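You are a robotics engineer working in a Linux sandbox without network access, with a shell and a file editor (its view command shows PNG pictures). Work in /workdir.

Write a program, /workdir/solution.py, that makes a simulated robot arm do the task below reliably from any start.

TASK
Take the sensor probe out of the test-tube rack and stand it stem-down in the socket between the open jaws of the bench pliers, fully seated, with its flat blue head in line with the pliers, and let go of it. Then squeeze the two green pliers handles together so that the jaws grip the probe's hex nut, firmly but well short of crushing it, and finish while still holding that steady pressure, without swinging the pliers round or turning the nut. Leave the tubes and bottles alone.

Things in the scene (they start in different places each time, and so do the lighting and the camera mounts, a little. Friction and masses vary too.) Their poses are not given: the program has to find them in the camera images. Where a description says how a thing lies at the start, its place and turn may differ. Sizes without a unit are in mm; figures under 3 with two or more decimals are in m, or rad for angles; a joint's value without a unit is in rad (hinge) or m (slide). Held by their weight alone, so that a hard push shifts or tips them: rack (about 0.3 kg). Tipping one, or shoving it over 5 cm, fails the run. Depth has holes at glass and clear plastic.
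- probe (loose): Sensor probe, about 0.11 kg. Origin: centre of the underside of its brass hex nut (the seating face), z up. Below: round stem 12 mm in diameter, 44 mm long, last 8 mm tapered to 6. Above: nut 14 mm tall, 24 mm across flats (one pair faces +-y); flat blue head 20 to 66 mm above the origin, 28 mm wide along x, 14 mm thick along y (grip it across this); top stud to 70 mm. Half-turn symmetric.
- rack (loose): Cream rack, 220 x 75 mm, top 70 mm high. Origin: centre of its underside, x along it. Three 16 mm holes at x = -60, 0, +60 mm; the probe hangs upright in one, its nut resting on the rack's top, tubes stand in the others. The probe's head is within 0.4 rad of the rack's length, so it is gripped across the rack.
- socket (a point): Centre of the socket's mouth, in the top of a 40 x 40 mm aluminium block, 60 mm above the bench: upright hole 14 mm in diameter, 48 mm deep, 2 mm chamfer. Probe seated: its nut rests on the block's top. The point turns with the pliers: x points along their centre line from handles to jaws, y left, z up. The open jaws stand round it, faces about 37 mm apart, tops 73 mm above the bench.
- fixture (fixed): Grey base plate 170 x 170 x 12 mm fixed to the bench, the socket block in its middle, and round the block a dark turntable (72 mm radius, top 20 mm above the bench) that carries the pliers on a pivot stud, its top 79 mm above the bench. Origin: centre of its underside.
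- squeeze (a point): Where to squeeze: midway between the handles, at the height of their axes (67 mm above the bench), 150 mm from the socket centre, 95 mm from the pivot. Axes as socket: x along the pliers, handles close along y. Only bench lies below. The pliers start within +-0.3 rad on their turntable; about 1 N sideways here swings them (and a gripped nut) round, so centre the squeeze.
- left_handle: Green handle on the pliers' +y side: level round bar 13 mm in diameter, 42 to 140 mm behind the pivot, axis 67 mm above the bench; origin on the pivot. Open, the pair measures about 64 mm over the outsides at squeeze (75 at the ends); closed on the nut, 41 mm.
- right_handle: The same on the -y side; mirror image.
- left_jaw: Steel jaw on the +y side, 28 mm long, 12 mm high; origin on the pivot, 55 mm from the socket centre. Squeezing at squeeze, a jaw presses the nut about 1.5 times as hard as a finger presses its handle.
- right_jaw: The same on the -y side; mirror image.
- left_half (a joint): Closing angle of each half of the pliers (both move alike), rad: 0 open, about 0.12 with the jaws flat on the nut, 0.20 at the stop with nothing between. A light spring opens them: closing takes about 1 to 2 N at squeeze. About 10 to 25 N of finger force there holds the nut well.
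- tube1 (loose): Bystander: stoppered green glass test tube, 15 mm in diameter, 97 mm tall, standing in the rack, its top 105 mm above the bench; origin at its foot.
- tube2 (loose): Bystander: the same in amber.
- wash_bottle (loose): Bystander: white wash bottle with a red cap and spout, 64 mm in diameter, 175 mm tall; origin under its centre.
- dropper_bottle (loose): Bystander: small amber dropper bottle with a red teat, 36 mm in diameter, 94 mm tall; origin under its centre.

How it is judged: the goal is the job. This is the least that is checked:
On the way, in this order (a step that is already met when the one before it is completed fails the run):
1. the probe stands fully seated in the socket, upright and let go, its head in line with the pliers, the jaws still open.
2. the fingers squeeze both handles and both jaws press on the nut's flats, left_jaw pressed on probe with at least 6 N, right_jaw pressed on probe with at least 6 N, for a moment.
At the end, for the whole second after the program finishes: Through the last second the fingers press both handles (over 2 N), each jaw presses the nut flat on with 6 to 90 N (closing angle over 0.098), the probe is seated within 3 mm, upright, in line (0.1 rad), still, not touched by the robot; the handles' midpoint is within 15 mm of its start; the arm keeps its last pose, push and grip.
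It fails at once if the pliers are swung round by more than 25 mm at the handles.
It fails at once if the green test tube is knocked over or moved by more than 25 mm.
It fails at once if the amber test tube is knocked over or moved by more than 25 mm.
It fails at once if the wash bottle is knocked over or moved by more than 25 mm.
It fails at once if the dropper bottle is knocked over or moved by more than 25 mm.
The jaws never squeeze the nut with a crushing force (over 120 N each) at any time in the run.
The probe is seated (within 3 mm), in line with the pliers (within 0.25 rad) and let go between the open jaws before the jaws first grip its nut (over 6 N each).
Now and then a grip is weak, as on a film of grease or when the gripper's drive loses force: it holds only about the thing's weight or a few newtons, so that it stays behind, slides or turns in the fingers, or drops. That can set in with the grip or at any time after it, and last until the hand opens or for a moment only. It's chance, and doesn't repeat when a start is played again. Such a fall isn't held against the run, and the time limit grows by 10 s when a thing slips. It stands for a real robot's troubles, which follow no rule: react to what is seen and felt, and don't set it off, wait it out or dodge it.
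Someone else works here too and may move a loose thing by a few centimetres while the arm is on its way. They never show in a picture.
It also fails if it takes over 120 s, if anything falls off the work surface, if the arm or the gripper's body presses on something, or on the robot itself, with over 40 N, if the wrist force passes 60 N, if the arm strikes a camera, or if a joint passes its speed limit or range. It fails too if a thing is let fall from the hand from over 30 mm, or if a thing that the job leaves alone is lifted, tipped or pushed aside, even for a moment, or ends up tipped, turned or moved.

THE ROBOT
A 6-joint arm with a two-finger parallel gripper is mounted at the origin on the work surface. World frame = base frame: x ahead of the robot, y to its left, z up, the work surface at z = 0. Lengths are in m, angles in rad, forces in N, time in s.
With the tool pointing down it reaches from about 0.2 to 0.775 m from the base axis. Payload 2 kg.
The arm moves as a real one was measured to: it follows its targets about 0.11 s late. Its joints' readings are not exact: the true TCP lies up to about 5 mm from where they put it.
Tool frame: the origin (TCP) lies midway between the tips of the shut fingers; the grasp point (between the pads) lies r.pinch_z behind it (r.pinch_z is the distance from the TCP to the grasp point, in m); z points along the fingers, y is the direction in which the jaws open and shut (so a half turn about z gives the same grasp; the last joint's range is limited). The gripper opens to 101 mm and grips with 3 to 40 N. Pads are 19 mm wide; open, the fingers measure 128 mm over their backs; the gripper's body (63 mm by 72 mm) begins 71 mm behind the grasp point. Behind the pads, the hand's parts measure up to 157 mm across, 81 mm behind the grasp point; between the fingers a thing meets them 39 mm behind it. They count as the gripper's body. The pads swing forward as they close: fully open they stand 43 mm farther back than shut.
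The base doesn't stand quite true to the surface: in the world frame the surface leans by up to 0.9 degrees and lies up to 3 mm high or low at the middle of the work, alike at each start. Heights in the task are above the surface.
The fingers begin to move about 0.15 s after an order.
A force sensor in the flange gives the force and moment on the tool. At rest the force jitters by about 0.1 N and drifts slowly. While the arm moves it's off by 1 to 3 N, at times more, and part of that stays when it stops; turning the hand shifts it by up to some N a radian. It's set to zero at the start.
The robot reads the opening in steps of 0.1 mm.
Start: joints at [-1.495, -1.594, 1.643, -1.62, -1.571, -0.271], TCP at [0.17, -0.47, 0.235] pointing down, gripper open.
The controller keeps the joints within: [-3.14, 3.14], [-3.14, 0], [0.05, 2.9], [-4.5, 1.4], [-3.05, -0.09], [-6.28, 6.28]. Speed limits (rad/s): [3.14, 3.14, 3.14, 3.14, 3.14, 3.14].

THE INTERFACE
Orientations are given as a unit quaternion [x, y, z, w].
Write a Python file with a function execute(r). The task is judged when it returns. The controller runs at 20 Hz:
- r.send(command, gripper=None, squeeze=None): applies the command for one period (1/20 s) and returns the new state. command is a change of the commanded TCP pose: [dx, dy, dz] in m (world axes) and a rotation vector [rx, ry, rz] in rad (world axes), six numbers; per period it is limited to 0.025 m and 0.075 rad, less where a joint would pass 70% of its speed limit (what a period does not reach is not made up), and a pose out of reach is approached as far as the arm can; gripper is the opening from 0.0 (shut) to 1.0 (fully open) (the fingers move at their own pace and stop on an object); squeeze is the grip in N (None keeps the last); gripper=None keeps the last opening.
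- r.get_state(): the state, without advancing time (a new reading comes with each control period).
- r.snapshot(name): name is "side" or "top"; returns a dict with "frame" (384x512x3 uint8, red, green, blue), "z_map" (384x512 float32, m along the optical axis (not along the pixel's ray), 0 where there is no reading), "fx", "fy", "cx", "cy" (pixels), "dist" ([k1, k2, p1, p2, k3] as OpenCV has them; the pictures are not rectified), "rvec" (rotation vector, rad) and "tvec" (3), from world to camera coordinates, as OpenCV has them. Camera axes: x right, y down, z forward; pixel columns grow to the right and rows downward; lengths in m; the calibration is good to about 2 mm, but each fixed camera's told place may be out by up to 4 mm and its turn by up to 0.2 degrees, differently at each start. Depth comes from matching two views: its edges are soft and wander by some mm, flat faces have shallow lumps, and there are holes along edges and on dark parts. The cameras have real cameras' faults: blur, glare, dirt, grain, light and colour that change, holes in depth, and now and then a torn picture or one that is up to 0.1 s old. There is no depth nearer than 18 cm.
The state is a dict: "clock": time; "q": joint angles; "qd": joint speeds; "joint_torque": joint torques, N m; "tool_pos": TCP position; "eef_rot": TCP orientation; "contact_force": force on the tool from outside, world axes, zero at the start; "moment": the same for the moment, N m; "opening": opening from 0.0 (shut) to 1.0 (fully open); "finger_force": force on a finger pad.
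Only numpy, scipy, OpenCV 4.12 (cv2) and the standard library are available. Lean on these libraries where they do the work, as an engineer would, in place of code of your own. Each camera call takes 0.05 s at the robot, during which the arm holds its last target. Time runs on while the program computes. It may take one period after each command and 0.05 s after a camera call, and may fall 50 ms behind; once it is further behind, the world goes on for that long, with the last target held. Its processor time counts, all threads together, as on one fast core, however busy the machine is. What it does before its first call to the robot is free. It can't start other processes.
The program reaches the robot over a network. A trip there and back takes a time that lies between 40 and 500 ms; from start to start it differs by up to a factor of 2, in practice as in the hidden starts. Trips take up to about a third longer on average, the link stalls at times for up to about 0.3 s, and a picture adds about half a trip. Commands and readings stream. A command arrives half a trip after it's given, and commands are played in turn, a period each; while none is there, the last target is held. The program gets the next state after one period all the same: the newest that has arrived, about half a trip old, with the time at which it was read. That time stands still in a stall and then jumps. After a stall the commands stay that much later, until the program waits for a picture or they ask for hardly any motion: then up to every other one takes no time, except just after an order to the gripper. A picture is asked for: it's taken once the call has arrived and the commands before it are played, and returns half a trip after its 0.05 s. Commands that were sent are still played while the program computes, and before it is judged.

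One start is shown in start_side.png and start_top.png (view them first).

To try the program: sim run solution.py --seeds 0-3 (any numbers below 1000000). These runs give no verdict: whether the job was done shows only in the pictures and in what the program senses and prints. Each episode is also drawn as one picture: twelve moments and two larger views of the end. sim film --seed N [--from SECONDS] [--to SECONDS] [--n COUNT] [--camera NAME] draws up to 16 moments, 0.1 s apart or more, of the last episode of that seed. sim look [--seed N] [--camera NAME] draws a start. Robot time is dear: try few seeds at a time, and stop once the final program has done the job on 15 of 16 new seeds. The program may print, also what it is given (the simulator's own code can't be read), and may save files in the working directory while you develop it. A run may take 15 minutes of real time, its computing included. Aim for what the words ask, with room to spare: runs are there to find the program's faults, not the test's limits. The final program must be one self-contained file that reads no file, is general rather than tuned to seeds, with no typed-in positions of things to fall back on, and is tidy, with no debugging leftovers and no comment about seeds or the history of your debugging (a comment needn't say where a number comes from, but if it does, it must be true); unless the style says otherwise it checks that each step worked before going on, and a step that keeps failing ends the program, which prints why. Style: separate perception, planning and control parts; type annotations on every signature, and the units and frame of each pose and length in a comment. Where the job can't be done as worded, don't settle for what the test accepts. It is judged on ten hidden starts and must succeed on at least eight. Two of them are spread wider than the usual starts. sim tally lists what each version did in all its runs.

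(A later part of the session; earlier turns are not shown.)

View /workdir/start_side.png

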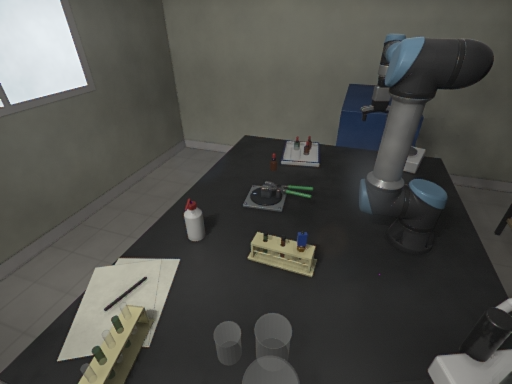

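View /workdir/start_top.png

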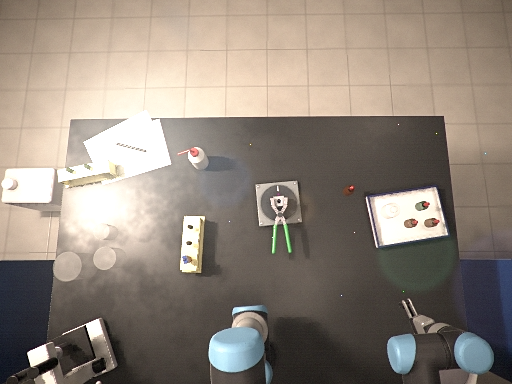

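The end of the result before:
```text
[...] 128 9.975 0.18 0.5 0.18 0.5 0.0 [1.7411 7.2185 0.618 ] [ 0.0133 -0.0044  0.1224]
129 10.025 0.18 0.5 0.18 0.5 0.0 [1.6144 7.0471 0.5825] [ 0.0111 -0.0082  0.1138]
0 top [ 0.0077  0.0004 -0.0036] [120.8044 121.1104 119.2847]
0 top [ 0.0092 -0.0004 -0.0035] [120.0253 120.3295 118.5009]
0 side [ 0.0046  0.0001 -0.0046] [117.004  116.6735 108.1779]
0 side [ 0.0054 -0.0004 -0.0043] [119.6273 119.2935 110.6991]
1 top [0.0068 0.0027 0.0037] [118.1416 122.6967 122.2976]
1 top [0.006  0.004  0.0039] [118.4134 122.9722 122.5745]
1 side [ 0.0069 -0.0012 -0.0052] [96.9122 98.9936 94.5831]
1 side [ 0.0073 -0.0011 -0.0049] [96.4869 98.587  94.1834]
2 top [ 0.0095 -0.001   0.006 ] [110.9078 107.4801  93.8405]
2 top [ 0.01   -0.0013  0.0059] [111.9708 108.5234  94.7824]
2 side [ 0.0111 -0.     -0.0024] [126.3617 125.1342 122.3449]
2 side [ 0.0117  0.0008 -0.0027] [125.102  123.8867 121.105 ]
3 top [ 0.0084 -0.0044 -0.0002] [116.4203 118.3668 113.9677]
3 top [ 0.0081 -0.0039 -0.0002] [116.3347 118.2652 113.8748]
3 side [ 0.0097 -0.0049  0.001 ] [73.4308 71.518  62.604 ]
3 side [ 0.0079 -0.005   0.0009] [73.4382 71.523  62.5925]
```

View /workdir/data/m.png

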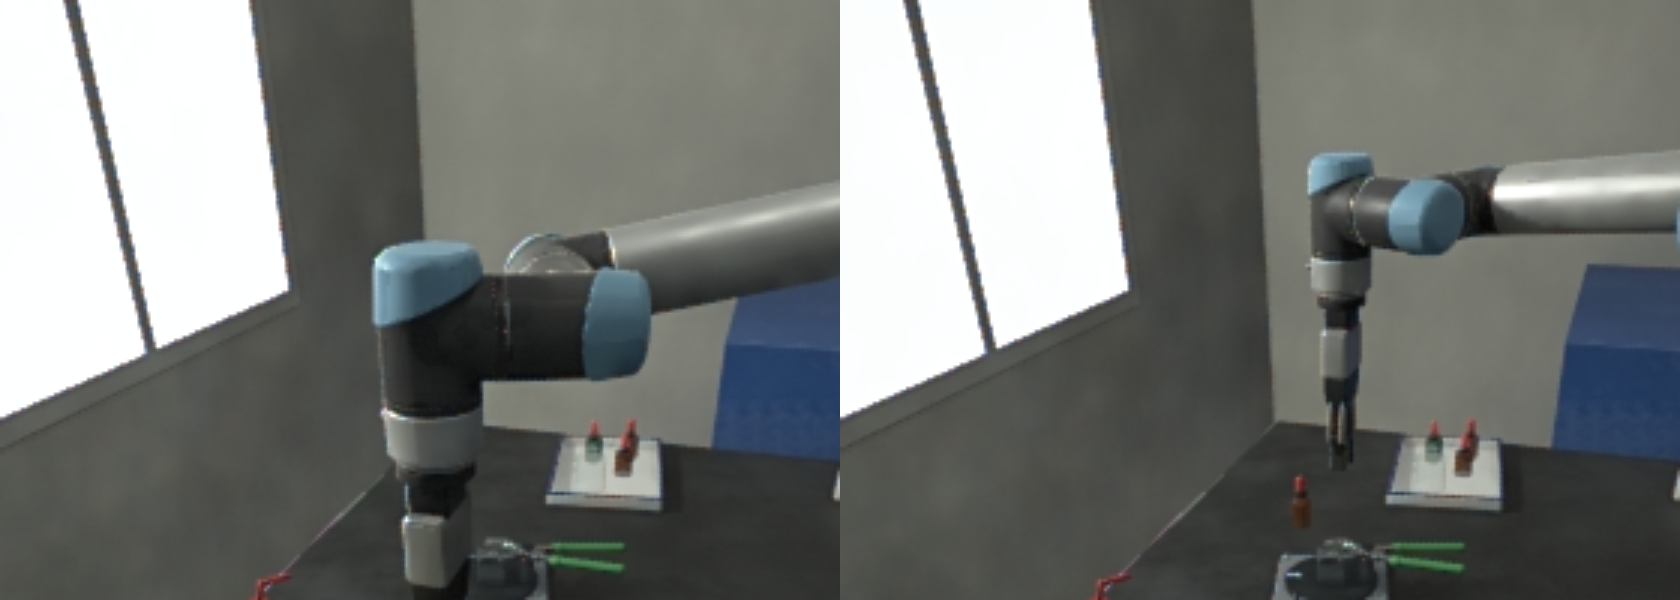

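```bash
cd /workdir; cat > dev/p1.py <<'E'
"""Move the sensor probe from its rack to the pliers' socket, then squeeze the pliers on its nut.

Units are m, rad, N and s throughout. Unless a comment says otherwise, poses and points are in
the bench frame: the world frame tilted so that the work surface is the plane z = 0.
"""
from __future__ import annotations

from dataclasses import dataclass
from functools import cached_property
from typing import Any, Callable, Sequence

import cv2
import numpy as np
from scipy import ndimage, optimize, special
from scipy.spatial.transform import Rotation

Array = np.ndarray
UP = np.array([0.0, 0.0, 1.0])

# Probe, m, probe frame (origin under the nut, z up, x along the head's width).
HEAD_WIDTH, HEAD_THICKNESS, HEAD_BOTTOM, HEAD_TOP = 0.028, 0.014, 0.020, 0.066
NUT_FLATS, NUT_HEIGHT, STEM_LENGTH = 0.024, 0.014, 0.044
# Heights above the bench, m.
RACK_TOP, SOCKET_TOP, TURNTABLE_RIM, HANDLE_AXIS = 0.070, 0.060, 0.016, 0.067
# Pliers, m and rad, socket frame (x from the handles to the jaws).
TURNTABLE_RADIUS, PIVOT_X, SQUEEZE_X = 0.072, -0.055, -0.150
HANDLE_FROM, HANDLE_TO, HANDLE_RADIUS = 0.042, 0.140, 0.0065  # ends: distance behind the pivot
HANDLES_OPEN, HANDLES_SHUT, HANDLE_SPLAY = 0.064, 0.041, 0.12  # over the outsides at SQUEEZE_X
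# Hand, m, tool frame. The round blue wrist cap is centred on the tool axis, behind the TCP.
FULL_OPENING, CAP_BEHIND, CAP_RADIUS = 0.101, 0.380, 0.038
# Reach from the base axis, m, and the middle of the work, m, world frame.
REACH = (0.22, 0.775)
WORK_MIDDLE = np.array([0.5, 0.0, 0.0])


class StepFailed(Exception):
    """A step of the job cannot be completed; the message says why."""


@dataclass(frozen=True)
class Pose:
    """A frame's origin (m) and orientation in its parent frame."""

    pos: Array
    rot: Rotation

    def __mul__(self, other: Pose) -> Pose:
        return Pose(self.apply(other.pos), self.rot * other.rot)

    def apply(self, points: Array | Sequence[float]) -> Array:
        """Points (m) of this frame, in the parent frame."""
        return self.rot.apply(points) + self.pos

    def inv(self) -> Pose:
        return Pose(-self.rot.inv().apply(self.pos), self.rot.inv())

    def shifted(self, offset: Array) -> Pose:
        """This pose moved by offset (m, parent frame)."""
        return Pose(self.pos + offset, self.rot)

    def at_height(self, height: float) -> Pose:
        """This pose with its origin at z = height (m, parent frame)."""
        return self.shifted((height - self.pos[2]) * UP)

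    def axis(self, index: int) -> Array:
        return self.rot.as_matrix()[:, index]

    @property
    def yaw(self) -> float:
        """Heading of the x axis, rad, parent frame."""
        return float(np.arctan2(self.axis(0)[1], self.axis(0)[0]))


def upright(x: float, y: float, z: float, yaw: float) -> Pose:
    """Pose with z up at (x, y, z) (m), turned by yaw (rad)."""
    return Pose(np.array([x, y, z], float), Rotation.from_rotvec(yaw * UP))


def wrap_half_turn(angle: float) -> float:
    """The angle (rad) within +-pi/2 that is the same for a half-turn symmetric thing."""
    return float((angle + np.pi / 2) % np.pi - np.pi / 2)


# ================================================================================================
# Perception
# ================================================================================================

# Corners of the probe's two coloured parts, m, probe frame.
HEAD_CORNERS = np.array([[x * HEAD_WIDTH / 2, y * HEAD_THICKNESS / 2, z]
                         for x in (-1, 1) for y in (-1, 1) for z in (HEAD_BOTTOM, HEAD_TOP)])
NUT_CORNERS = np.array([[np.cos(a) * NUT_FLATS / 3**0.5, np.sin(a) * NUT_FLATS / 3**0.5, z]
                        for a in np.arange(6) * np.pi / 3 for z in (0.0, NUT_HEIGHT)])


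class View:
    """One camera's view: the median of some snapshots of a still scene."""

    def __init__(self, shots: list[dict[str, Any]], bench: Pose) -> None:
        """bench: the bench frame in the world frame."""
        shot = shots[0]
        self.matrix = np.array([[shot["fx"], 0, shot["cx"]], [0, shot["fy"], shot["cy"]], [0, 0, 1]])
        self.dist = np.asarray(shot["dist"], float)
        self.to_camera = Pose(np.ravel(shot["tvec"]), Rotation.from_rotvec(np.ravel(shot["rvec"]))) * bench
        self.raw = self._middle([s["frame"].astype(np.float32) for s in shots])
        self.depth = shots[-1]["z_map"]  # m along the optical axis

    @staticmethod
    def _middle(frames: list[Array]) -> Array:
        """Mean per pixel, without the extremes when there are enough frames."""
        if len(frames) < 3:
            return np.mean(frames, axis=0)
        return (np.sum(frames, axis=0) - np.max(frames, axis=0) - np.min(frames, axis=0)) / (len(frames) - 2)

    @cached_property
    def cloud(self) -> Array:
        """The point (m) behind each pixel, NaN where there is no depth."""
        rows, cols = np.indices(self.depth.shape, dtype=np.float32)
        rays = cv2.undistortPoints(np.dstack([cols, rows]).reshape(-1, 1, 2), self.matrix, self.dist)
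        depth = np.where(self.depth > 0, self.depth, np.nan).reshape(-1, 1)
        points = np.hstack([rays[:, 0] * depth, depth]).astype(float)
        return self.to_camera.inv().apply(points).reshape(*self.depth.shape, 3)

    @cached_property
    def bare_bench(self) -> Array:
        """Mask of the pixels that lie about at bench level within the arm's reach."""
        return in_reach(self.cloud) & (np.abs(self.cloud[..., 2]) < 0.025)

    @cached_property
    def rgb(self) -> Array:
        """The picture, white-balanced on the grey bench."""
        pixels = self.raw[self.bare_bench]
        tint = pixels[pixels.max(axis=1) < 200].mean(axis=0)
        return self.raw * (tint.mean() / tint)

    @cached_property
    def grey(self) -> Array:
        return self.rgb.mean(axis=2)

    @cached_property
    def green(self) -> Array:
        return self.rgb[..., 1] - np.maximum(self.rgb[..., 0], self.rgb[..., 2])

    @cached_property
    def blue(self) -> Array:
        """Excess of blue; overexposed pixels have none."""
        excess = self.rgb[..., 2] - self.rgb[..., :2].mean(axis=2)
        return np.maximum(excess, 0) * np.clip((250 - self.raw[..., 0]) / 30, 0, 1)

    def project(self, points: Array) -> Array:
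        """Pixels (column, row) of points (m)."""
        local = self.to_camera.apply(np.reshape(points, (-1, 3)))
        pixels = cv2.projectPoints(local, np.zeros(3), np.zeros(3), self.matrix, self.dist)[0]
        return pixels.reshape(*np.shape(points)[:-1], 2)

    def sample(self, channel: Array, points: Array) -> Array:
        """The channel's value where each of the points (m) is seen."""
        pixels = self.project(points)
        return ndimage.map_coordinates(channel, [pixels[..., 1], pixels[..., 0]], order=1, mode="nearest")

    def window(self, centre: Array, radius: float) -> Array:
        """Pixels (column, row) of the square that shows radius (m) round centre (m)."""
        half = int(radius * self.matrix[0, 0] / self.to_camera.apply(centre)[2]) + 1
        pixels = np.mgrid[-half:half + 1, -half:half + 1].reshape(2, -1).T + self.project(centre).round()
        return np.clip(pixels, 0, np.array(self.depth.shape[::-1]) - 1).astype(int)

    def cover(self, corners: Array, pixels: Array, blur: float) -> Array:
        """Share of each pixel covered by the convex body with these corners (m); blur in pixels."""
        hull = cv2.convexHull(self.project(corners).astype(np.float32), returnPoints=False)[:, 0]
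        outline = self.project(corners[hull])
        edges = np.roll(outline, -1, axis=0) - outline
        normals = edges[:, ::-1] * [1, -1] / np.linalg.norm(edges, axis=1, keepdims=True)
        return special.ndtr(-(pixels @ normals.T - (outline * normals).sum(axis=1)).max(axis=1) / blur)


def in_reach(points: Array) -> Array:
    """Whether the points (m) lie in front of the robot, where the hand can get to them."""
    radius = np.hypot(points[..., 0], points[..., 1])
    return (points[..., 0] > REACH[0]) & (radius < REACH[1] + 0.03)


def find_bench(views: Sequence[View]) -> Pose:
    """The bench frame in the world frame, from views in the world frame.

    Only the lean is taken from depth, whose offset is larger than the bench's own.
    """
    slopes = []
    for view in views:
        points = view.cloud[view.bare_bench][::5] - WORK_MIDDLE
        slopes.append(optimize.least_squares(lambda c: points[:, :2] @ c[:2] + c[2] - points[:, 2],
                                             np.zeros(3), loss="cauchy", f_scale=0.003).x[:2])
    along_x, along_y = np.mean(slopes, axis=0)
    return Pose(WORK_MIDDLE, Rotation.from_rotvec([along_y, -along_x, 0.0]))


def fit_circle(view: View, channel: Array, centre: Array, radius: float, search: float) -> Array | None:
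    """Centre (m) of a level disc of this radius (m), brighter in the channel than its surround.

    The disc lies at the height of centre and within search (m) of it. None if it is not there.
    """
    angles = np.linspace(0, 2 * np.pi, 72, endpoint=False)
    spokes = np.stack([np.cos(angles), np.sin(angles), 0 * angles], axis=1)
    for span in (search, 0.008):
        radii = np.arange(radius - span, radius + span, 0.0002)
        profiles = view.sample(channel, centre + spokes[:, None] * radii[:, None])
        edge = ndimage.gaussian_filter1d(profiles, 10, axis=1, order=1, mode="nearest").argmin(axis=1)
        rim = (centre + spokes * radii[edge, None])[:, :2]
        fit = optimize.least_squares(lambda c: np.linalg.norm(rim - c[:2], axis=1) - c[2],
                                     [*rim.mean(axis=0), radius], loss="cauchy", f_scale=0.001)
        centre = np.array([*fit.x[:2], centre[2]])
    DBG('circle', fit.x * 1e3, np.mean(np.abs(fit.fun) < 0.002))
    is_round = np.mean(np.abs(fit.fun) < 0.002) > 0.55 and abs(fit.x[2] - radius) < 0.004
    return centre if is_round else None


def handle_contrast(view: View, socket: Pose) -> float:
    """How much greener the open handles are than their surround, with the socket at this pose."""
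    def points(behind: Array, aside: float) -> Array:
        """Points behind (m) the pivot and aside (m) outward of both handles' axes."""
        x = PIVOT_X - behind
        y = HANDLES_OPEN / 2 - HANDLE_RADIUS + (SQUEEZE_X - x) * HANDLE_SPLAY + aside
        left = np.stack([x, y, np.full_like(x, HANDLE_AXIS - SOCKET_TOP)], axis=1)
        return np.vstack([left, left * [1, -1, 1]])

    along = np.linspace(HANDLE_FROM, HANDLE_TO + HANDLE_RADIUS / 2, 26)
    rows = np.stack([points(along, k * HANDLE_RADIUS) for k in (-1.7, -0.6, 0.0, 0.6, 1.7)])
    values = view.sample(view.green, socket.apply(rows.reshape(-1, 3))).reshape(5, -1)
    return float(values[1:4].mean() - values[[0, 4]].mean())


def find_pliers_yaw(top: View, socket: Pose) -> Pose:
    """The socket pose turned about its axis to where the handles are seen."""
    poses = [upright(*socket.pos, socket.yaw + turn) for turn in np.arange(-0.16, 0.16, 0.002)]
    scores = [handle_contrast(top, pose) for pose in poses]
    DBG('handles', max(scores))
    if max(scores) < 8:
        raise StepFailed("the open pliers handles are not to be seen")
    return poses[int(np.argmax(ndimage.gaussian_filter1d(scores, 2)))]


def find_socket(top: View) -> Pose:
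    """Pose of the socket's mouth: roughly from the handles, then exactly from the turntable."""
    cell = 0.002  # m, of the plan view at the handles' height
    grid = np.mgrid[REACH[0]:REACH[1]:cell, -0.6:0.6:cell].transpose(1, 2, 0)
    plan = top.sample(top.green, np.dstack([grid, np.full(grid.shape[:2], HANDLE_AXIS)]))
    plan = cv2.morphologyEx(cv2.GaussianBlur(np.maximum(plan, 0), (0, 0), 1.5), cv2.MORPH_TOPHAT, np.ones((15, 15)))
    peak = grid.reshape(-1, 2)[cv2.GaussianBlur(plan, (0, 0), 0.03 / cell).argmax()]
    near = np.linalg.norm(grid - peak, axis=2) < 0.09
    bars = grid[near & (plan > 0.4 * plan[near].max())]
    middle = bars.mean(axis=0)
    length = np.linalg.eigh(np.cov(bars.T))[1][:, 1]
    fits = []
    for ahead in (length, -length):
        start = np.array([*(middle + ahead * ((HANDLE_FROM + HANDLE_TO) / 2 - PIVOT_X)),
                          np.arctan2(ahead[1], ahead[0])])
        simplex = start + np.vstack([np.zeros(3), np.diag([0.004, 0.004, 0.03])])
        fits.append(optimize.minimize(
            lambda p: -handle_contrast(top, upright(p[0], p[1], SOCKET_TOP, p[2])), start,
            method="Nelder-Mead", options={"initial_simplex": simplex, "xatol": 3e-4, "fatol": 0.05}))
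    x, y, yaw = min(fits, key=lambda fit: fit.fun).x
    DBG('byhandles', x * 1e3, y * 1e3, yaw, [f.fun for f in fits])
    centre = fit_circle(top, -top.grey, np.array([x, y, TURNTABLE_RIM]), TURNTABLE_RADIUS, 0.014)
    if centre is None:
        raise StepFailed("no turntable is to be seen ahead of the green handles")
    return find_pliers_yaw(top, upright(centre[0], centre[1], SOCKET_TOP, yaw))


def find_blue(view: View, low: float, high: float) -> list[Array]:
    """Centres (m) of the head-sized blue patches between two heights (m), the bluest first."""
    blue = cv2.morphologyEx(cv2.GaussianBlur(view.blue, (0, 0), 1.0), cv2.MORPH_TOPHAT, np.ones((25, 25)))
    count, labels, stats, _ = cv2.connectedComponentsWithStats((blue > 10 + 0.08 * view.grey).astype(np.uint8))
    found = []
    for label in np.flatnonzero((stats[:, 4] >= 12) & (stats[:, 2:4].max(axis=1) < 40)):
        points = view.cloud[labels == label]
        points = points[np.isfinite(points[:, 2])]
        if len(points) >= 4:
            centre = np.median(points, axis=0)
            size = stats[label, 2:4].max() * view.to_camera.apply(centre)[2] / view.matrix[0, 0]
            if in_reach(centre) and low < centre[2] < high and size < 0.075:
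                found.append((blue[labels == label].sum(), centre))
    return [centre for _, centre in sorted(found, key=lambda item: -item[0])]


def fit_head(views: Sequence[View], pose_of: Callable[[Array], Pose], spread: Sequence[float]) -> tuple[Pose, float]:
    """Fit the head's outline to the blue in the views.

    pose_of maps parameters (m or rad, expected within about spread of zero) to a probe pose.
    Returns the best pose and the share of the blue round it that the head explains.
    """
    spread = np.asarray(spread)
    centre = pose_of(0 * spread).apply(HEAD_CORNERS.mean(axis=0))
    windows = [view.window(centre, 0.05) for view in views]
    seen = []
    for view, pixels in zip(views, windows):
        blue = view.blue[pixels[:, 1], pixels[:, 0]]
        blue = blue - np.median(blue)
        area = view.cover(pose_of(0 * spread).apply(HEAD_CORNERS), pixels, 0.8).sum()
        seen.append(np.clip(blue / max(np.sort(blue)[-1 - int(0.4 * area)], 10.0), 0, 1))

    def misfit(scaled: Array, blur: float) -> Array:
        corners = pose_of(scaled * spread).apply(HEAD_CORNERS)
        return np.concatenate([view.cover(corners, pixels, blur) - blue
                               for view, pixels, blue in zip(views, windows, seen)] + [0.4 * scaled])

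    scaled = np.zeros(len(spread))
    for blur in (2.0, 0.8):
        fit = optimize.least_squares(misfit, scaled, args=(blur,), ftol=1e-3, max_nfev=15)
        scaled = fit.x
    return pose_of(scaled * spread), float(1 - 2 * fit.cost / max(sum(blue @ blue for blue in seen), 1.0))


def fit_standing(view: View, guess: Pose) -> tuple[Pose, float]:
    """Fit an upright probe at the height of guess; returns as fit_head does."""
    return fit_head([view], lambda p: upright(*(guess.pos + [p[0], p[1], 0]), guess.yaw + p[2]), [0.02, 0.02, 0.3])


def find_rack_yaw(top: View, near: Array) -> float:
    """Heading (rad) of the length of the rack whose top lies round the point near (m)."""
    cloud = top.cloud
    level = (np.abs(cloud[..., 2] - RACK_TOP - 0.03) < 0.055) & (np.linalg.norm(cloud - near, axis=2) < 0.22)
    labels = ndimage.label(ndimage.binary_opening(ndimage.binary_closing(level, iterations=2), iterations=3))[0]
    pixels = top.window(near, 0.03)
    votes = np.bincount(labels[pixels[:, 1], pixels[:, 0]], minlength=2)[1:]
    points = cloud[level & (labels == 1 + votes.argmax()) & (cloud[..., 2] < RACK_TOP + 0.02)][:, :2]
    if len(points) < 100:
        raise StepFailed("no rack is to be seen under the probe")
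    along = cv2.fitLine(points.astype(np.float32), cv2.DIST_L2, 0, 0.001, 0.001).ravel()
    return wrap_half_turn(np.arctan2(along[1], along[0]))

E
cat > dev/t1.py <<'E'
import pickle,time,builtins,numpy as np
np.set_printoptions(precision=2,suppress=True,linewidth=170)
builtins.DBG=lambda *a: print('     ',*a)
from p1 import *
W=upright(0,0,0,0)
for k in range(4):
    d=pickle.load(open(f'data/s{k}.pkl','rb'))
    for sl in (slice(0,3),slice(3,6),slice(0,1)):
        t=time.process_time()
        b=find_bench([View(d[c][sl],W) for c in d]); top,side=View(d['top'][sl],b),View(d['side'][sl],b)
        s=find_socket(top); print(k,'sock',s.pos*1e3,s.yaw)
        fit_circle(top,-top.grey,s.pos,.008,.007)
        c=[find_blue(v,.085,.16) for v in(top,side)]; yaw=find_rack_yaw(top,c[1][0]); print(' blue',np.array(c[0])*1e3,np.array(c[1])*1e3,yaw)
        for v in (top,side):
            p,q=fit_standing(v,upright(*c[1][0][:2],RACK_TOP,yaw)); print('  probe',p.pos*1e3,round(p.yaw,2),round(q,2))
        print(' t',time.process_time()-t)
shots,log=pickle.load(open('data/e1.pkl','rb'))
for i in (1,2,3,4,5,7):
    st=shots[i][3]; top=View([shots[i][1]],W); c=Pose(st['tool_pos'],Rotation.from_quat(st['eef_rot'])).apply([0,0,-CAP_BEHIND]); f=fit_circle(top,top.blue,c,CAP_RADIUS,.016); print(None if f is None else (f-c)*1e3)
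E
python3 dev/t1.py
```

```text
      byhandles 465.2501043236688 348.06807381808187 0.8715390426704233 [np.float64(-0.2515876293182373), np.float64(-0.5841882228851318)]
      circle [475.87 347.81  73.95] 0.3194444444444444
Traceback (most recent call last):
  File "/workdir/dev/t1.py", line 11, in <module>
    s=find_socket(top); print(k,'sock',s.pos*1e3,s.yaw)
  File "/workdir/dev/p1.py", line 263, in find_socket
    raise StepFailed("no turntable is to be seen ahead of the green handles")
p1.StepFailed: no turntable is to be seen ahead of the green handles
```

```bash
cd /workdir; python3 - <<'E'
import sys; sys.path.insert(0,'dev')
import pickle
from p1 import *
W=upright(0,0,0,0);o=[]
for k in (0,2):
    d=pickle.load(open(f'data/s{k}.pkl','rb')); v=View(d['top'][:3],W)
    print((v.rgb/v.raw)[200,200]); o.append(np.hstack([np.clip(v.green*4,0,255),np.clip(v.blue*4,0,255)]))
cv2.imwrite('data/m.png',np.vstack(o).astype('uint8'))
E
```

View /workdir/data/m.png

```text
[1.0100508 0.9850877 1.0052146]
[0.9324989 0.9716122 1.1130959]
<stdin>:7: RuntimeWarning: invalid value encountered in divide
```

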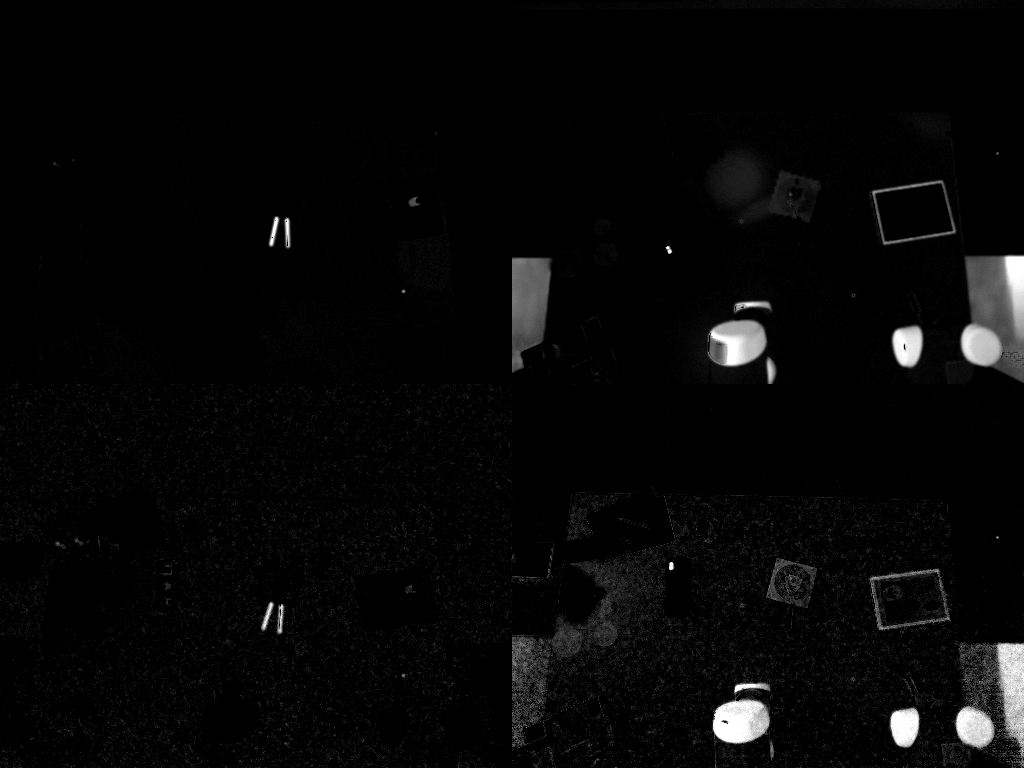

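```bash
cd /workdir; python3 - <<'E'
s=open('dev/p1.py').read()
s=s.replace("""    return Pose(WORK_MIDDLE, Rotation.from_rotvec([along_y, -along_x, 0.0]))""","""    lean = Rotation.from_rotvec([along_y, -along_x, 0.0])
    return Pose(WORK_MIDDLE - lean.apply(WORK_MIDDLE), lean)""")
s=s.replace("cell = 0.002","cell = 0.003").replace("(0, 0), 1.5), cv2.MORPH_TOPHAT, np.ones((15, 15))","(0, 0), 1.0), cv2.MORPH_TOPHAT, np.ones((11, 11))")
open('dev/p1.py','w').write(s)
E
OMP_NUM_THREADS=1 python3 dev/t1.py
```

```text
      byhandles 593.0217959392589 -141.90530777648186 -0.11004634253612039 [np.float64(-24.37233543395996), np.float64(-42.52524185180664)]
      circle [ 589.02 -141.83   72.25] 0.8888888888888888
      handles 42.205570220947266
0 sock [ 589.02 -141.83   60.  ] -0.11204634253612024
      circle [ 588.79 -141.65    7.21] 1.0
 blue [[378.93 311.93 122.09]] [[375.08 313.93 110.54]] 0.20599579811096191
  probe [380.48 313.96  70.  ] 0.27 0.42
  probe [374.92 313.05  70.  ] 0.33 0.93
 t 0.25993978900000003
      byhandles 592.9108350922016 -141.77724978642925 -0.10926617376184045 [np.float64(-24.3969669342041), np.float64(-42.5433235168457)]
      circle [ 589.01 -141.82   72.24] 0.9027777777777778
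      handles 42.203460693359375
0 sock [ 589.01 -141.82   60.  ] -0.1112661737618403
      circle [ 588.83 -141.63    7.21] 1.0
 blue [[378.85 311.12 124.84]] [[373.85 312.52 102.68]] 0.2077929973602295
  probe [380.69 313.76  70.  ] 0.22 0.36
  probe [374.95 313.04  70.  ] 0.33 0.93
 t 0.23726892099999997
      byhandles 592.9384225794271 -141.7827119408555 -0.10937616386526697 [np.float64(-24.529743194580078), np.float64(-42.58448791503906)]
      circle [ 589.04 -141.82   72.23] 0.8888888888888888
      handles 42.211326599121094
0 sock [ 589.04 -141.82   60.  ] -0.11137616386526682
      circle [ 588.82 -141.63    7.23] 1.0
 blue [[378.87 310.33 123.28]] [[374.23 313.18 102.65]] 0.21124732494354248
  probe [380.64 313.73  70.  ] 0.22 0.36
  probe [374.89 313.19  70.  ] 0.33 0.93
 t 0.22315488000000006
      byhandles 610.5756985351702 -135.51251752776466 0.14799035367450877 [np.float64(-24.824569702148438), np.float64(-57.770694732666016)]
      circle [ 606.76 -134.72   73.85] 0.8194444444444444
      handles 56.8104248046875
1 sock [ 606.76 -134.72   60.  ] 0.15599035367450897
      circle [ 608.16 -133.81    7.65] 1.0
 blue [[509.87 358.91 126.  ]] [[512.53 356.26 106.89]] 0.16954612731933594
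  probe [511.99 362.01  70.  ] 0.18 0.54
  probe [514.02 352.71  70.  ] 0.12 0.91
 t 0.218350579
      byhandles 610.5020622283952 -135.43697531174627 0.14845784100050524 [np.float64(-24.810029983520508), np.float64(-57.509788513183594)]
      circle [ 606.74 -134.77   73.85] 0.8472222222222222
      handles 56.612483978271484
1 sock [ 606.74 -134.77   60.  ] 0.1564578410005054
      circle [ 608.16 -133.78    7.67] 1.0
 blue [[509.79 356.81 125.65]] [[512.29 356.49 109.72]] 0.18483221530914307
  probe [512.   362.01  70.  ] 0.18 0.53
  probe [514.04 352.79  70.  ] 0.13 0.91
 t 0.22191429200000012
      byhandles 610.5157176511361 -135.62062773706523 0.14731195059201266 [np.float64(-24.608430862426758), np.float64(-57.546546936035156)]
      circle [ 606.68 -134.73   73.9 ] 0.8194444444444444
      handles 56.606201171875
1 sock [ 606.68 -134.73   60.  ] 0.1573119505920128
      circle [ 608.09 -133.83    7.64] 1.0
 blue [[510.48 358.2  129.98]] [[511.36 355.75 106.77]] 0.18927323818206787
  probe [511.73 361.67  70.  ] 0.28 0.54
  probe [513.94 352.52  70.  ] 0.13 0.91
 t 0.22116392100000004
      byhandles 586.0162979753565 -131.2415360241032 -0.19133944412267723 [np.float64(-19.893556594848633), np.float64(-32.71862030029297)]
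      circle [ 584.41 -131.09   72.11] 0.8611111111111112
      handles 32.473392486572266
2 sock [ 584.41 -131.09   60.  ] -0.19133944412267712
      circle [ 584.14 -129.97    7.42] 1.0
 blue [[619.   321.1  127.01]] [[615.17 331.91 109.64]] -0.012124061584472656
  probe [619.92 325.77  70.  ] 0.25 0.51
  probe [617.09 328.33  70.  ] -0.13 0.94
 t 0.2326842870000001
      byhandles 586.2550699146799 -133.03259614144068 -0.20154714319974523 [np.float64(-19.479938507080078), np.float64(-33.05746078491211)]
      circle [ 584.35 -130.99   72.04] 0.9027777777777778
      handles 32.82147216796875
2 sock [ 584.35 -130.99   60.  ] -0.19154714319974508
      circle [ 583.96 -129.87    7.46] 1.0
 blue [[616.02 320.17 124.99]] [[615.33 332.03 110.73]] 0.024848222732543945
  probe [620.22 325.89  70.  ] 0.27 0.51
  probe [617.17 328.22  70.  ] -0.12 0.94
 t 0.23304430700000012
      byhandles 585.9519036417875 -131.76775735381014 -0.19297652542044752 [np.float64(-15.801666259765625), np.float64(-32.886714935302734)]
      circle [ 584.33 -130.99   72.11] 0.8888888888888888
      handles 32.672767639160156
2 sock [ 584.33 -130.99   60.  ] -0.18897652542044743
      circle [ 583.98 -130.37    7.2 ] 1.0
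 blue [[618.75 321.4  126.67]] [[615.64 329.2  106.  ]] 0.009947061538696289
  probe [620.11 326.    70.  ] 0.27 0.48
  probe [617.15 328.08  70.  ] -0.12 0.94
 t 0.22169374899999994
      byhandles 621.4683079637489 -195.6587608803062 -0.19466645681412414 [np.float64(-25.502906799316406), np.float64(-42.48164749145508)]
      circle [ 619.07 -196.14   72.59] 0.875
      handles 41.94593048095703
3 sock [ 619.07 -196.14   60.  ] -0.20066645681412404
      circle [ 618.16 -195.54    7.53] 1.0
 blue [[469.01 353.64 127.69]] [[462.79 365.42 110.79]] 0.11065006256103516
  probe [464.91 362.26  70.  ] 0.04 0.12
  probe [464.76 359.26  70.  ] 0.17 0.94
 t 0.21829663700000035
      byhandles 622.9294140756226 -195.29092559617663 -0.19048757342190192 [np.float64(-25.425994873046875), np.float64(-42.50722885131836)]
      circle [ 619.04 -196.19   72.7 ] 0.8611111111111112
      handles 41.941505432128906
3 sock [ 619.04 -196.19   60.  ] -0.20248757342190182
      circle [ 618.17 -195.64    7.5 ] 1.0
 blue [[465.06 354.96 128.11]] [[463.34 365.19 108.26]] 0.10286808013916016
  probe [464.93 362.22  70.  ] 0.03 0.12
  probe [464.8  359.22  70.  ] 0.17 0.94
 t 0.21804273899999993
      byhandles 622.9933521880114 -195.1420756011267 -0.18921200973214364 [np.float64(-25.675708770751953), np.float64(-42.48542785644531)]
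      circle [ 619.03 -196.02   72.54] 0.8194444444444444
      handles 41.82835388183594
3 sock [ 619.03 -196.02   60.  ] -0.20121200973214354
      circle [ 618.2  -195.52    7.59] 1.0
 blue [[464.56 356.85 125.74]] [[462.76 365.58 113.11]] 0.09156811237335205
  probe [464.97 362.25  70.  ] 0.03 0.12
  probe [464.88 359.03  70.  ] 0.17 0.94
 t 0.2123298720000002
      circle [494.84 326.88  37.71] 0.5277777777777778
None
      circle [494.72 327.13  37.39] 0.5
None
      circle [494.71 326.92  37.43] 0.5138888888888888
None
      circle [495.19 326.66  37.79] 0.5138888888888888
None
      circle [708.17 323.94  30.38] 0.7638888888888888
None
      circle [ 579.58 -135.29   36.01] 0.6527777777777778
[-10.05   6.19   0.  ]
```

```bash
cd /workdir; python3 - <<'E'
import sys; sys.path.insert(0,'dev')
import pickle
from p1 import *
W=upright(0,0,0,0);o=[]
def plan(v,c,r):
    g=np.mgrid[r:-r:300j,r:-r:300j].transpose(1,2,0); P=np.dstack([g,0*g[...,0]])+c
    a=np.dstack([v.sample(v.raw[...,i],P) for i in (2,1,0)]); b=np.dstack([v.sample(v.rgb[...,2]-v.rgb[...,:2].mean(2),P)*2+80]*3)
    return np.clip(np.vstack([a,b]),0,255).astype('uint8')
for k,p in enumerate([(.3805,.314),(.512,.362),(.62,.326),(.465,.362)]):
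    d=pickle.load(open(f'data/s{k}.pkl','rb')); o.append(plan(View(d['top'][:3],W),[*p,.136],.05))
shots,log=pickle.load(open('data/e1.pkl','rb'));o2=[]
for i in (1,4,5,7):
    st=shots[i][3]; top=View([shots[i][1]],W); c=Pose(st['tool_pos'],Rotation.from_quat(st['eef_rot'])).apply([0,0,-CAP_BEHIND]); o2.append(plan(top,c,.06))
cv2.imwrite('data/m.png',np.vstack([np.hstack(o),np.hstack(o2)]))
E
```

View /workdir/data/m.png

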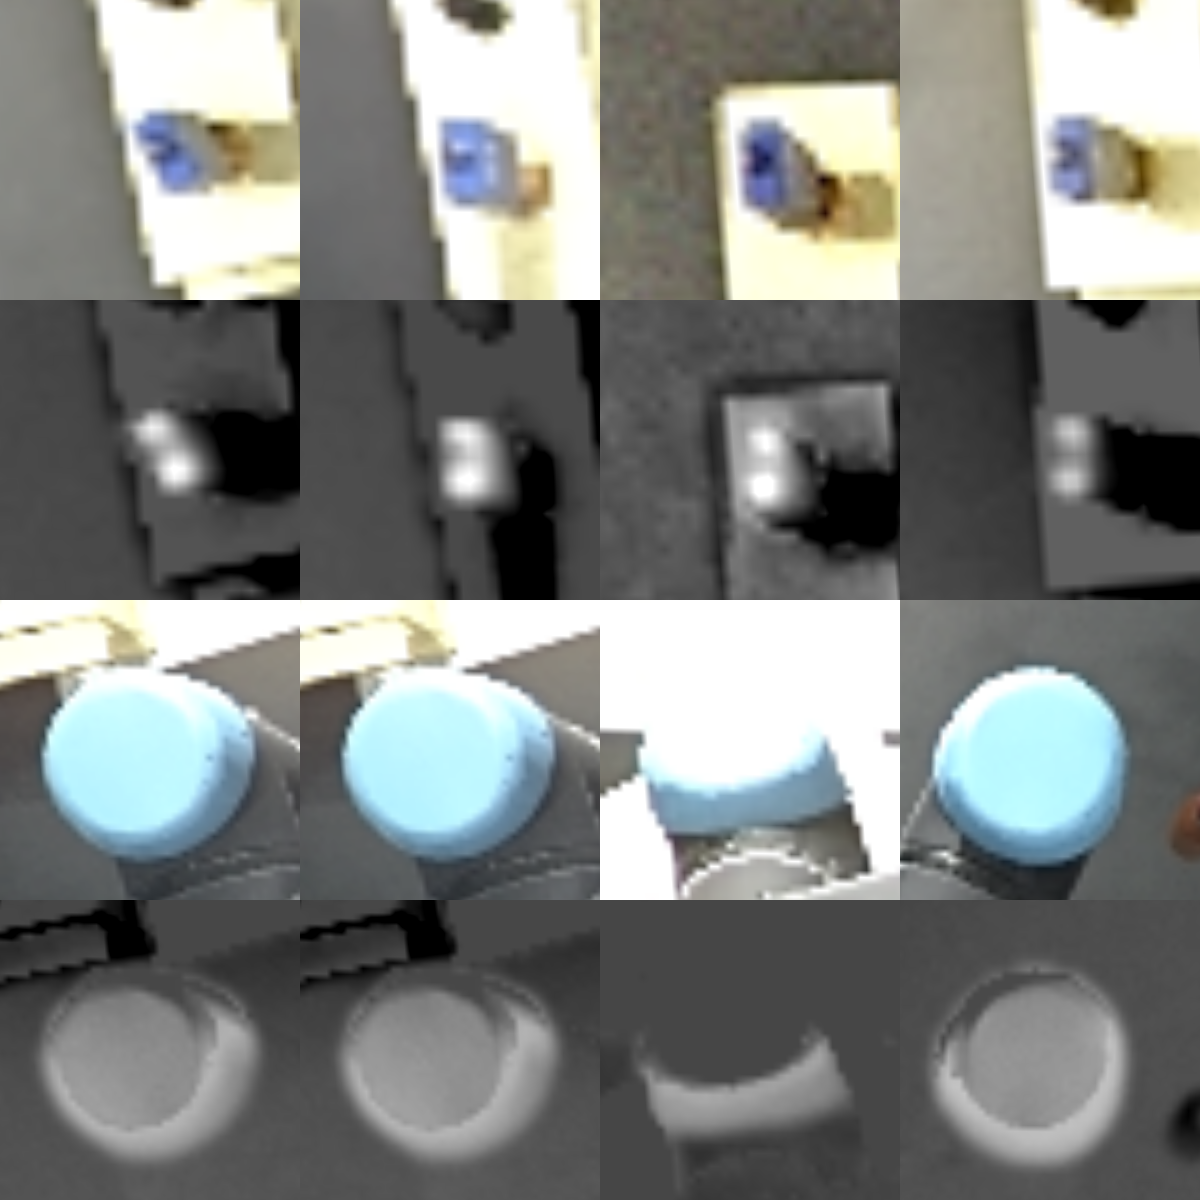

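```bash
cd /workdir; python3 - <<'E'
s=open('dev/p1.py').read()
s=s.replace("def fit_head(views: Sequence[View], pose_of: Callable[[Array], Pose], spread: Sequence[float])","def fit_head(views: Sequence[View], pose_of: Callable[[Array], Pose], spread: Sequence[float], HEAD_CORNERS=HEAD_CORNERS)")
s=s.replace("guess: Pose) -> tuple[Pose, float]:","guess: Pose, C=HEAD_CORNERS) -> tuple[Pose, float]:").replace("[0.02, 0.02, 0.3])","[0.02, 0.02, 0.3], C)")
open('dev/p1.py','w').write(s)
E
cat > dev/rec.py <<'E'

import pickle as _pk, builtins as _b
np.set_printoptions(precision=2,suppress=True,linewidth=170)
class _Rec:
    def __init__(s,r): s.r=r; s.pinch_z=r.pinch_z; s.log=[]; s.shots=[]; s.p=r.get_state()['tool_pos'].copy()
    def get_state(s): return s.r.get_state()
    def send(s,c,gripper=None,squeeze=None):
        st=s.r.send(c,gripper=gripper,squeeze=squeeze); s.p=s.p+np.array(c[:3]); s.log.append((s.p,gripper,squeeze,st)); return st
    def snapshot(s,n):
        x=s.r.snapshot(n); s.shots.append((n,x,s.r.get_state())); return x
_ex=execute; _R=[None]
def DBG(*a): print('[%.1f]'%_R[0].get_state()['clock'],*[round(float(x),3) if isinstance(x,(float,np.floating)) else x for x in a])
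def execute(r):
    R=_R[0]=_Rec(r)
    try: _ex(R)
    finally:
        n='r%d'%(int(abs(R.shots[0][1]['tvec'][0])*1e6)); print('saved',n)
        _pk.dump((R.shots,R.log),open('/workdir/data/%s.pkl'%n,'wb'))
E
cat > dev/c0.py <<'E'
FLIP=Pose(np.zeros(3),Rotation.from_rotvec([np.pi,0,0]))
class Arm:
    def __init__(s,r,b):
        s.r=r;s.b=b;s.st=r.get_state();s.t=s.pose();s.g=.101;s.sq=20
    def pose(s): return s.b.inv()*Pose(s.st['tool_pos'],Rotation.from_quat(s.st['eef_rot']))
    def step(s,p):
        s.st=s.r.send(np.r_[s.b.rot.apply(p.pos-s.t.pos),s.b.rot.apply((p.rot*s.t.rot.inv()).as_rotvec())],s.g/.101,s.sq); s.t=p
    def hold(s,T):
        for i in range(int(T*20)): s.step(s.t)
    def move(s,p,v=.35):
        a=s.t;d=p.pos-a.pos;w=(p.rot*a.rot.inv()).as_rotvec();n=int(max(np.linalg.norm(d)/v*1.9,np.linalg.norm(w)*1.9,.3)*20)
        for t in np.linspace(0,1,n+1)[1:]:
            k=t**3*(10-15*t+6*t*t); s.step(Pose(a.pos+k*d,Rotation.from_rotvec(k*w)*a.rot))
def execute(r):
    d={c:[r.snapshot(c) for i in range(2)] for c in('top','side')}
    b=find_bench([View(d[c],upright(0,0,0,0)) for c in d]); top,side=View(d['top'],b),View(d['side'],b)
    S=find_socket(top); c=find_blue(side,.085,.16)[0]; yaw=find_rack_yaw(top,c)
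    ps,q=fit_standing(side,upright(*c[:2],RACK_TOP,yaw)); pt,q2=fit_standing(top,ps,HEAD_CORNERS[1::2]); DBG(ps.pos*1e3,ps.yaw,q,pt.pos*1e3,pt.yaw,q2)
    P=upright(*(ps.pos+pt.pos)/2,(ps.yaw+pt.yaw)/2); G=(P*FLIP).shifted(.033*UP)
    a=Arm(r,b); a.g=.046; a.move(G.at_height(.235)); a.move(G.at_height(.17)); r.snapshot('side')
    a.move(G,.08); a.hold(1); r.snapshot('side'); a.sq=5; DBG('close')
    for g in np.arange(.046,.008,-.0003): a.g=g; a.step(a.t)
    a.hold(1); a.sq=25; a.g=0; a.hold(1.5); r.snapshot('side'); DBG('lift')
    a.move(G.shifted(.1*UP),.06); a.hold(1); r.snapshot('side')
    T=(S*FLIP).shifted(.033*UP+P.pos-pt.pos)
    a.move(T.at_height(a.t.pos[2]),.25); a.move(T.shifted(.065*UP),.1); a.hold(1); r.snapshot('side'); DBG('insert')
    f0=a.st['contact_force']
    for i in range(300):
        a.step(a.t.shifted(-.00025*UP))
        if np.linalg.norm(a.st['contact_force']-f0)>8: break
    a.hold(1.5); r.snapshot('side')
E
cat dev/p1.py dev/c0.py dev/rec.py > dev/e2.py; sim run dev/e2.py --seeds 1
cat > dev/plot.py <<'E'
import pickle,sys,cv2,numpy as np
shots,log=pickle.load(open(f'data/{sys.argv[1]}.pkl','rb')); t0,t1=map(float,sys.argv[2:4])
L=[l for l in log if t0<=l[3]['clock']<=t1]; t=np.array([l[3]['clock'] for l in L])
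g=lambda k:np.array([l[3][k] for l in L]); z=lambda a:a-a[:8].mean(0)
P=np.array([l[0] for l in L])
rows=[('F',z(g('contact_force'))),('M',z(g('moment'))),('xy',z(g('tool_pos'))[:,:2]*1e3),('z',g('tool_pos')[:,2:]*1e3),('open,ff',np.c_[g('opening')*101,g('finger_force')]),('err',(g('tool_pos')-P)*1e3)]
o=[]
for n,a in rows:
    H=260 if n in'FM' else 140
    im=np.full((H,1500,3),255,'uint8'); lo,hi=a.min(),a.max()+1e-9
    X=lambda t:60+(t-t0)/(t1-t0)*1430; Y=lambda v:H-10-(v-lo)/(hi-lo)*(H-20)
    for k in range(int(t0)+1,int(t1)+1): cv2.line(im,(int(X(k)),0),(int(X(k)),H),(225,)*3); cv2.putText(im,str(k),(int(X(k)),H-2),0,.35,(0,0,0))
    for v in np.linspace(lo,hi,5): cv2.line(im,(60,int(Y(v))),(1500,int(Y(v))),(225,)*3); cv2.putText(im,'%.2f'%v,(0,int(Y(v))+4),0,.4,(0,0,0))
    for j in range(a.shape[1]): cv2.polylines(im,[np.c_[X(t),Y(a[:,j])].astype('int32')],False,[(0,0,255),(0,150,0),(255,0,0)][j],1,cv2.LINE_AA)
    cv2.putText(im,n,(70,15),0,.5,(0,0,0)); o.append(im)
cv2.imwrite('data/plot.png',np.vstack(o))
E
cat > dev/crops.py <<'E'
import pickle,cv2,numpy as np,sys
from v import *
T=[]
for f in sys.argv[1:]:
  shots,log=pickle.load(open(f'data/{f}.pkl','rb')); last=None
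  for n,s,st in shots:
    if n!='side' or st['tool_pos'][1]<-.44: continue
    key=(tuple(st['tool_pos'].round(3)),round(st['opening'],1))
    if key==last: continue
    last=key
    uv=proj(s,st['tool_pos'])[0]; c=uv.astype(int)+[0,3]
    im=cv2.resize(cv2.getRectSubPix(s['frame'][...,::-1].copy(),(49,55),tuple(map(float,c))),None,fx=6,fy=6,interpolation=cv2.INTER_CUBIC)
    cv2.circle(im,tuple(((uv-c+[24.5,27.5])*6).astype(int)),2,(0,0,255),-1); cv2.putText(im,f+' %.1f'%st['clock'],(3,12),0,.45,(0,255,255)); T.append(im)
while len(T)%6: T.append(T[0]*0)
cv2.imwrite('data/m.png',np.vstack([np.hstack(T[i:i+6]) for i in range(0,len(T),6)]))
E
```

```text
seed 1: ran (45.11 s, 0.31 s of it while the program computed)
  peaks (forces smoothed over 0.04 s; joint_speed as a share of its limit): {'wrist_N': 8.18, 'joint_speed': 0.34}
  printed:
    [2.4] byhandles 610.503 -135.547 0.148 [np.float64(-24.58448028564453), np.float64(-57.39716720581055)]
    [2.4] circle [ 606.79 -134.74   73.84] 0.847
    [2.4] handles 56.503
    [2.5] [513.94 352.62  70.  ] 0.126 0.914 [509.71 355.7   70.  ] 0.098 0.923
    [11.4] close
    [21.0] lift
    [32.0] insert
    saved r23984
seed 1 drawn, picture: /workdir/pics/film_6_1.png
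1 run
```

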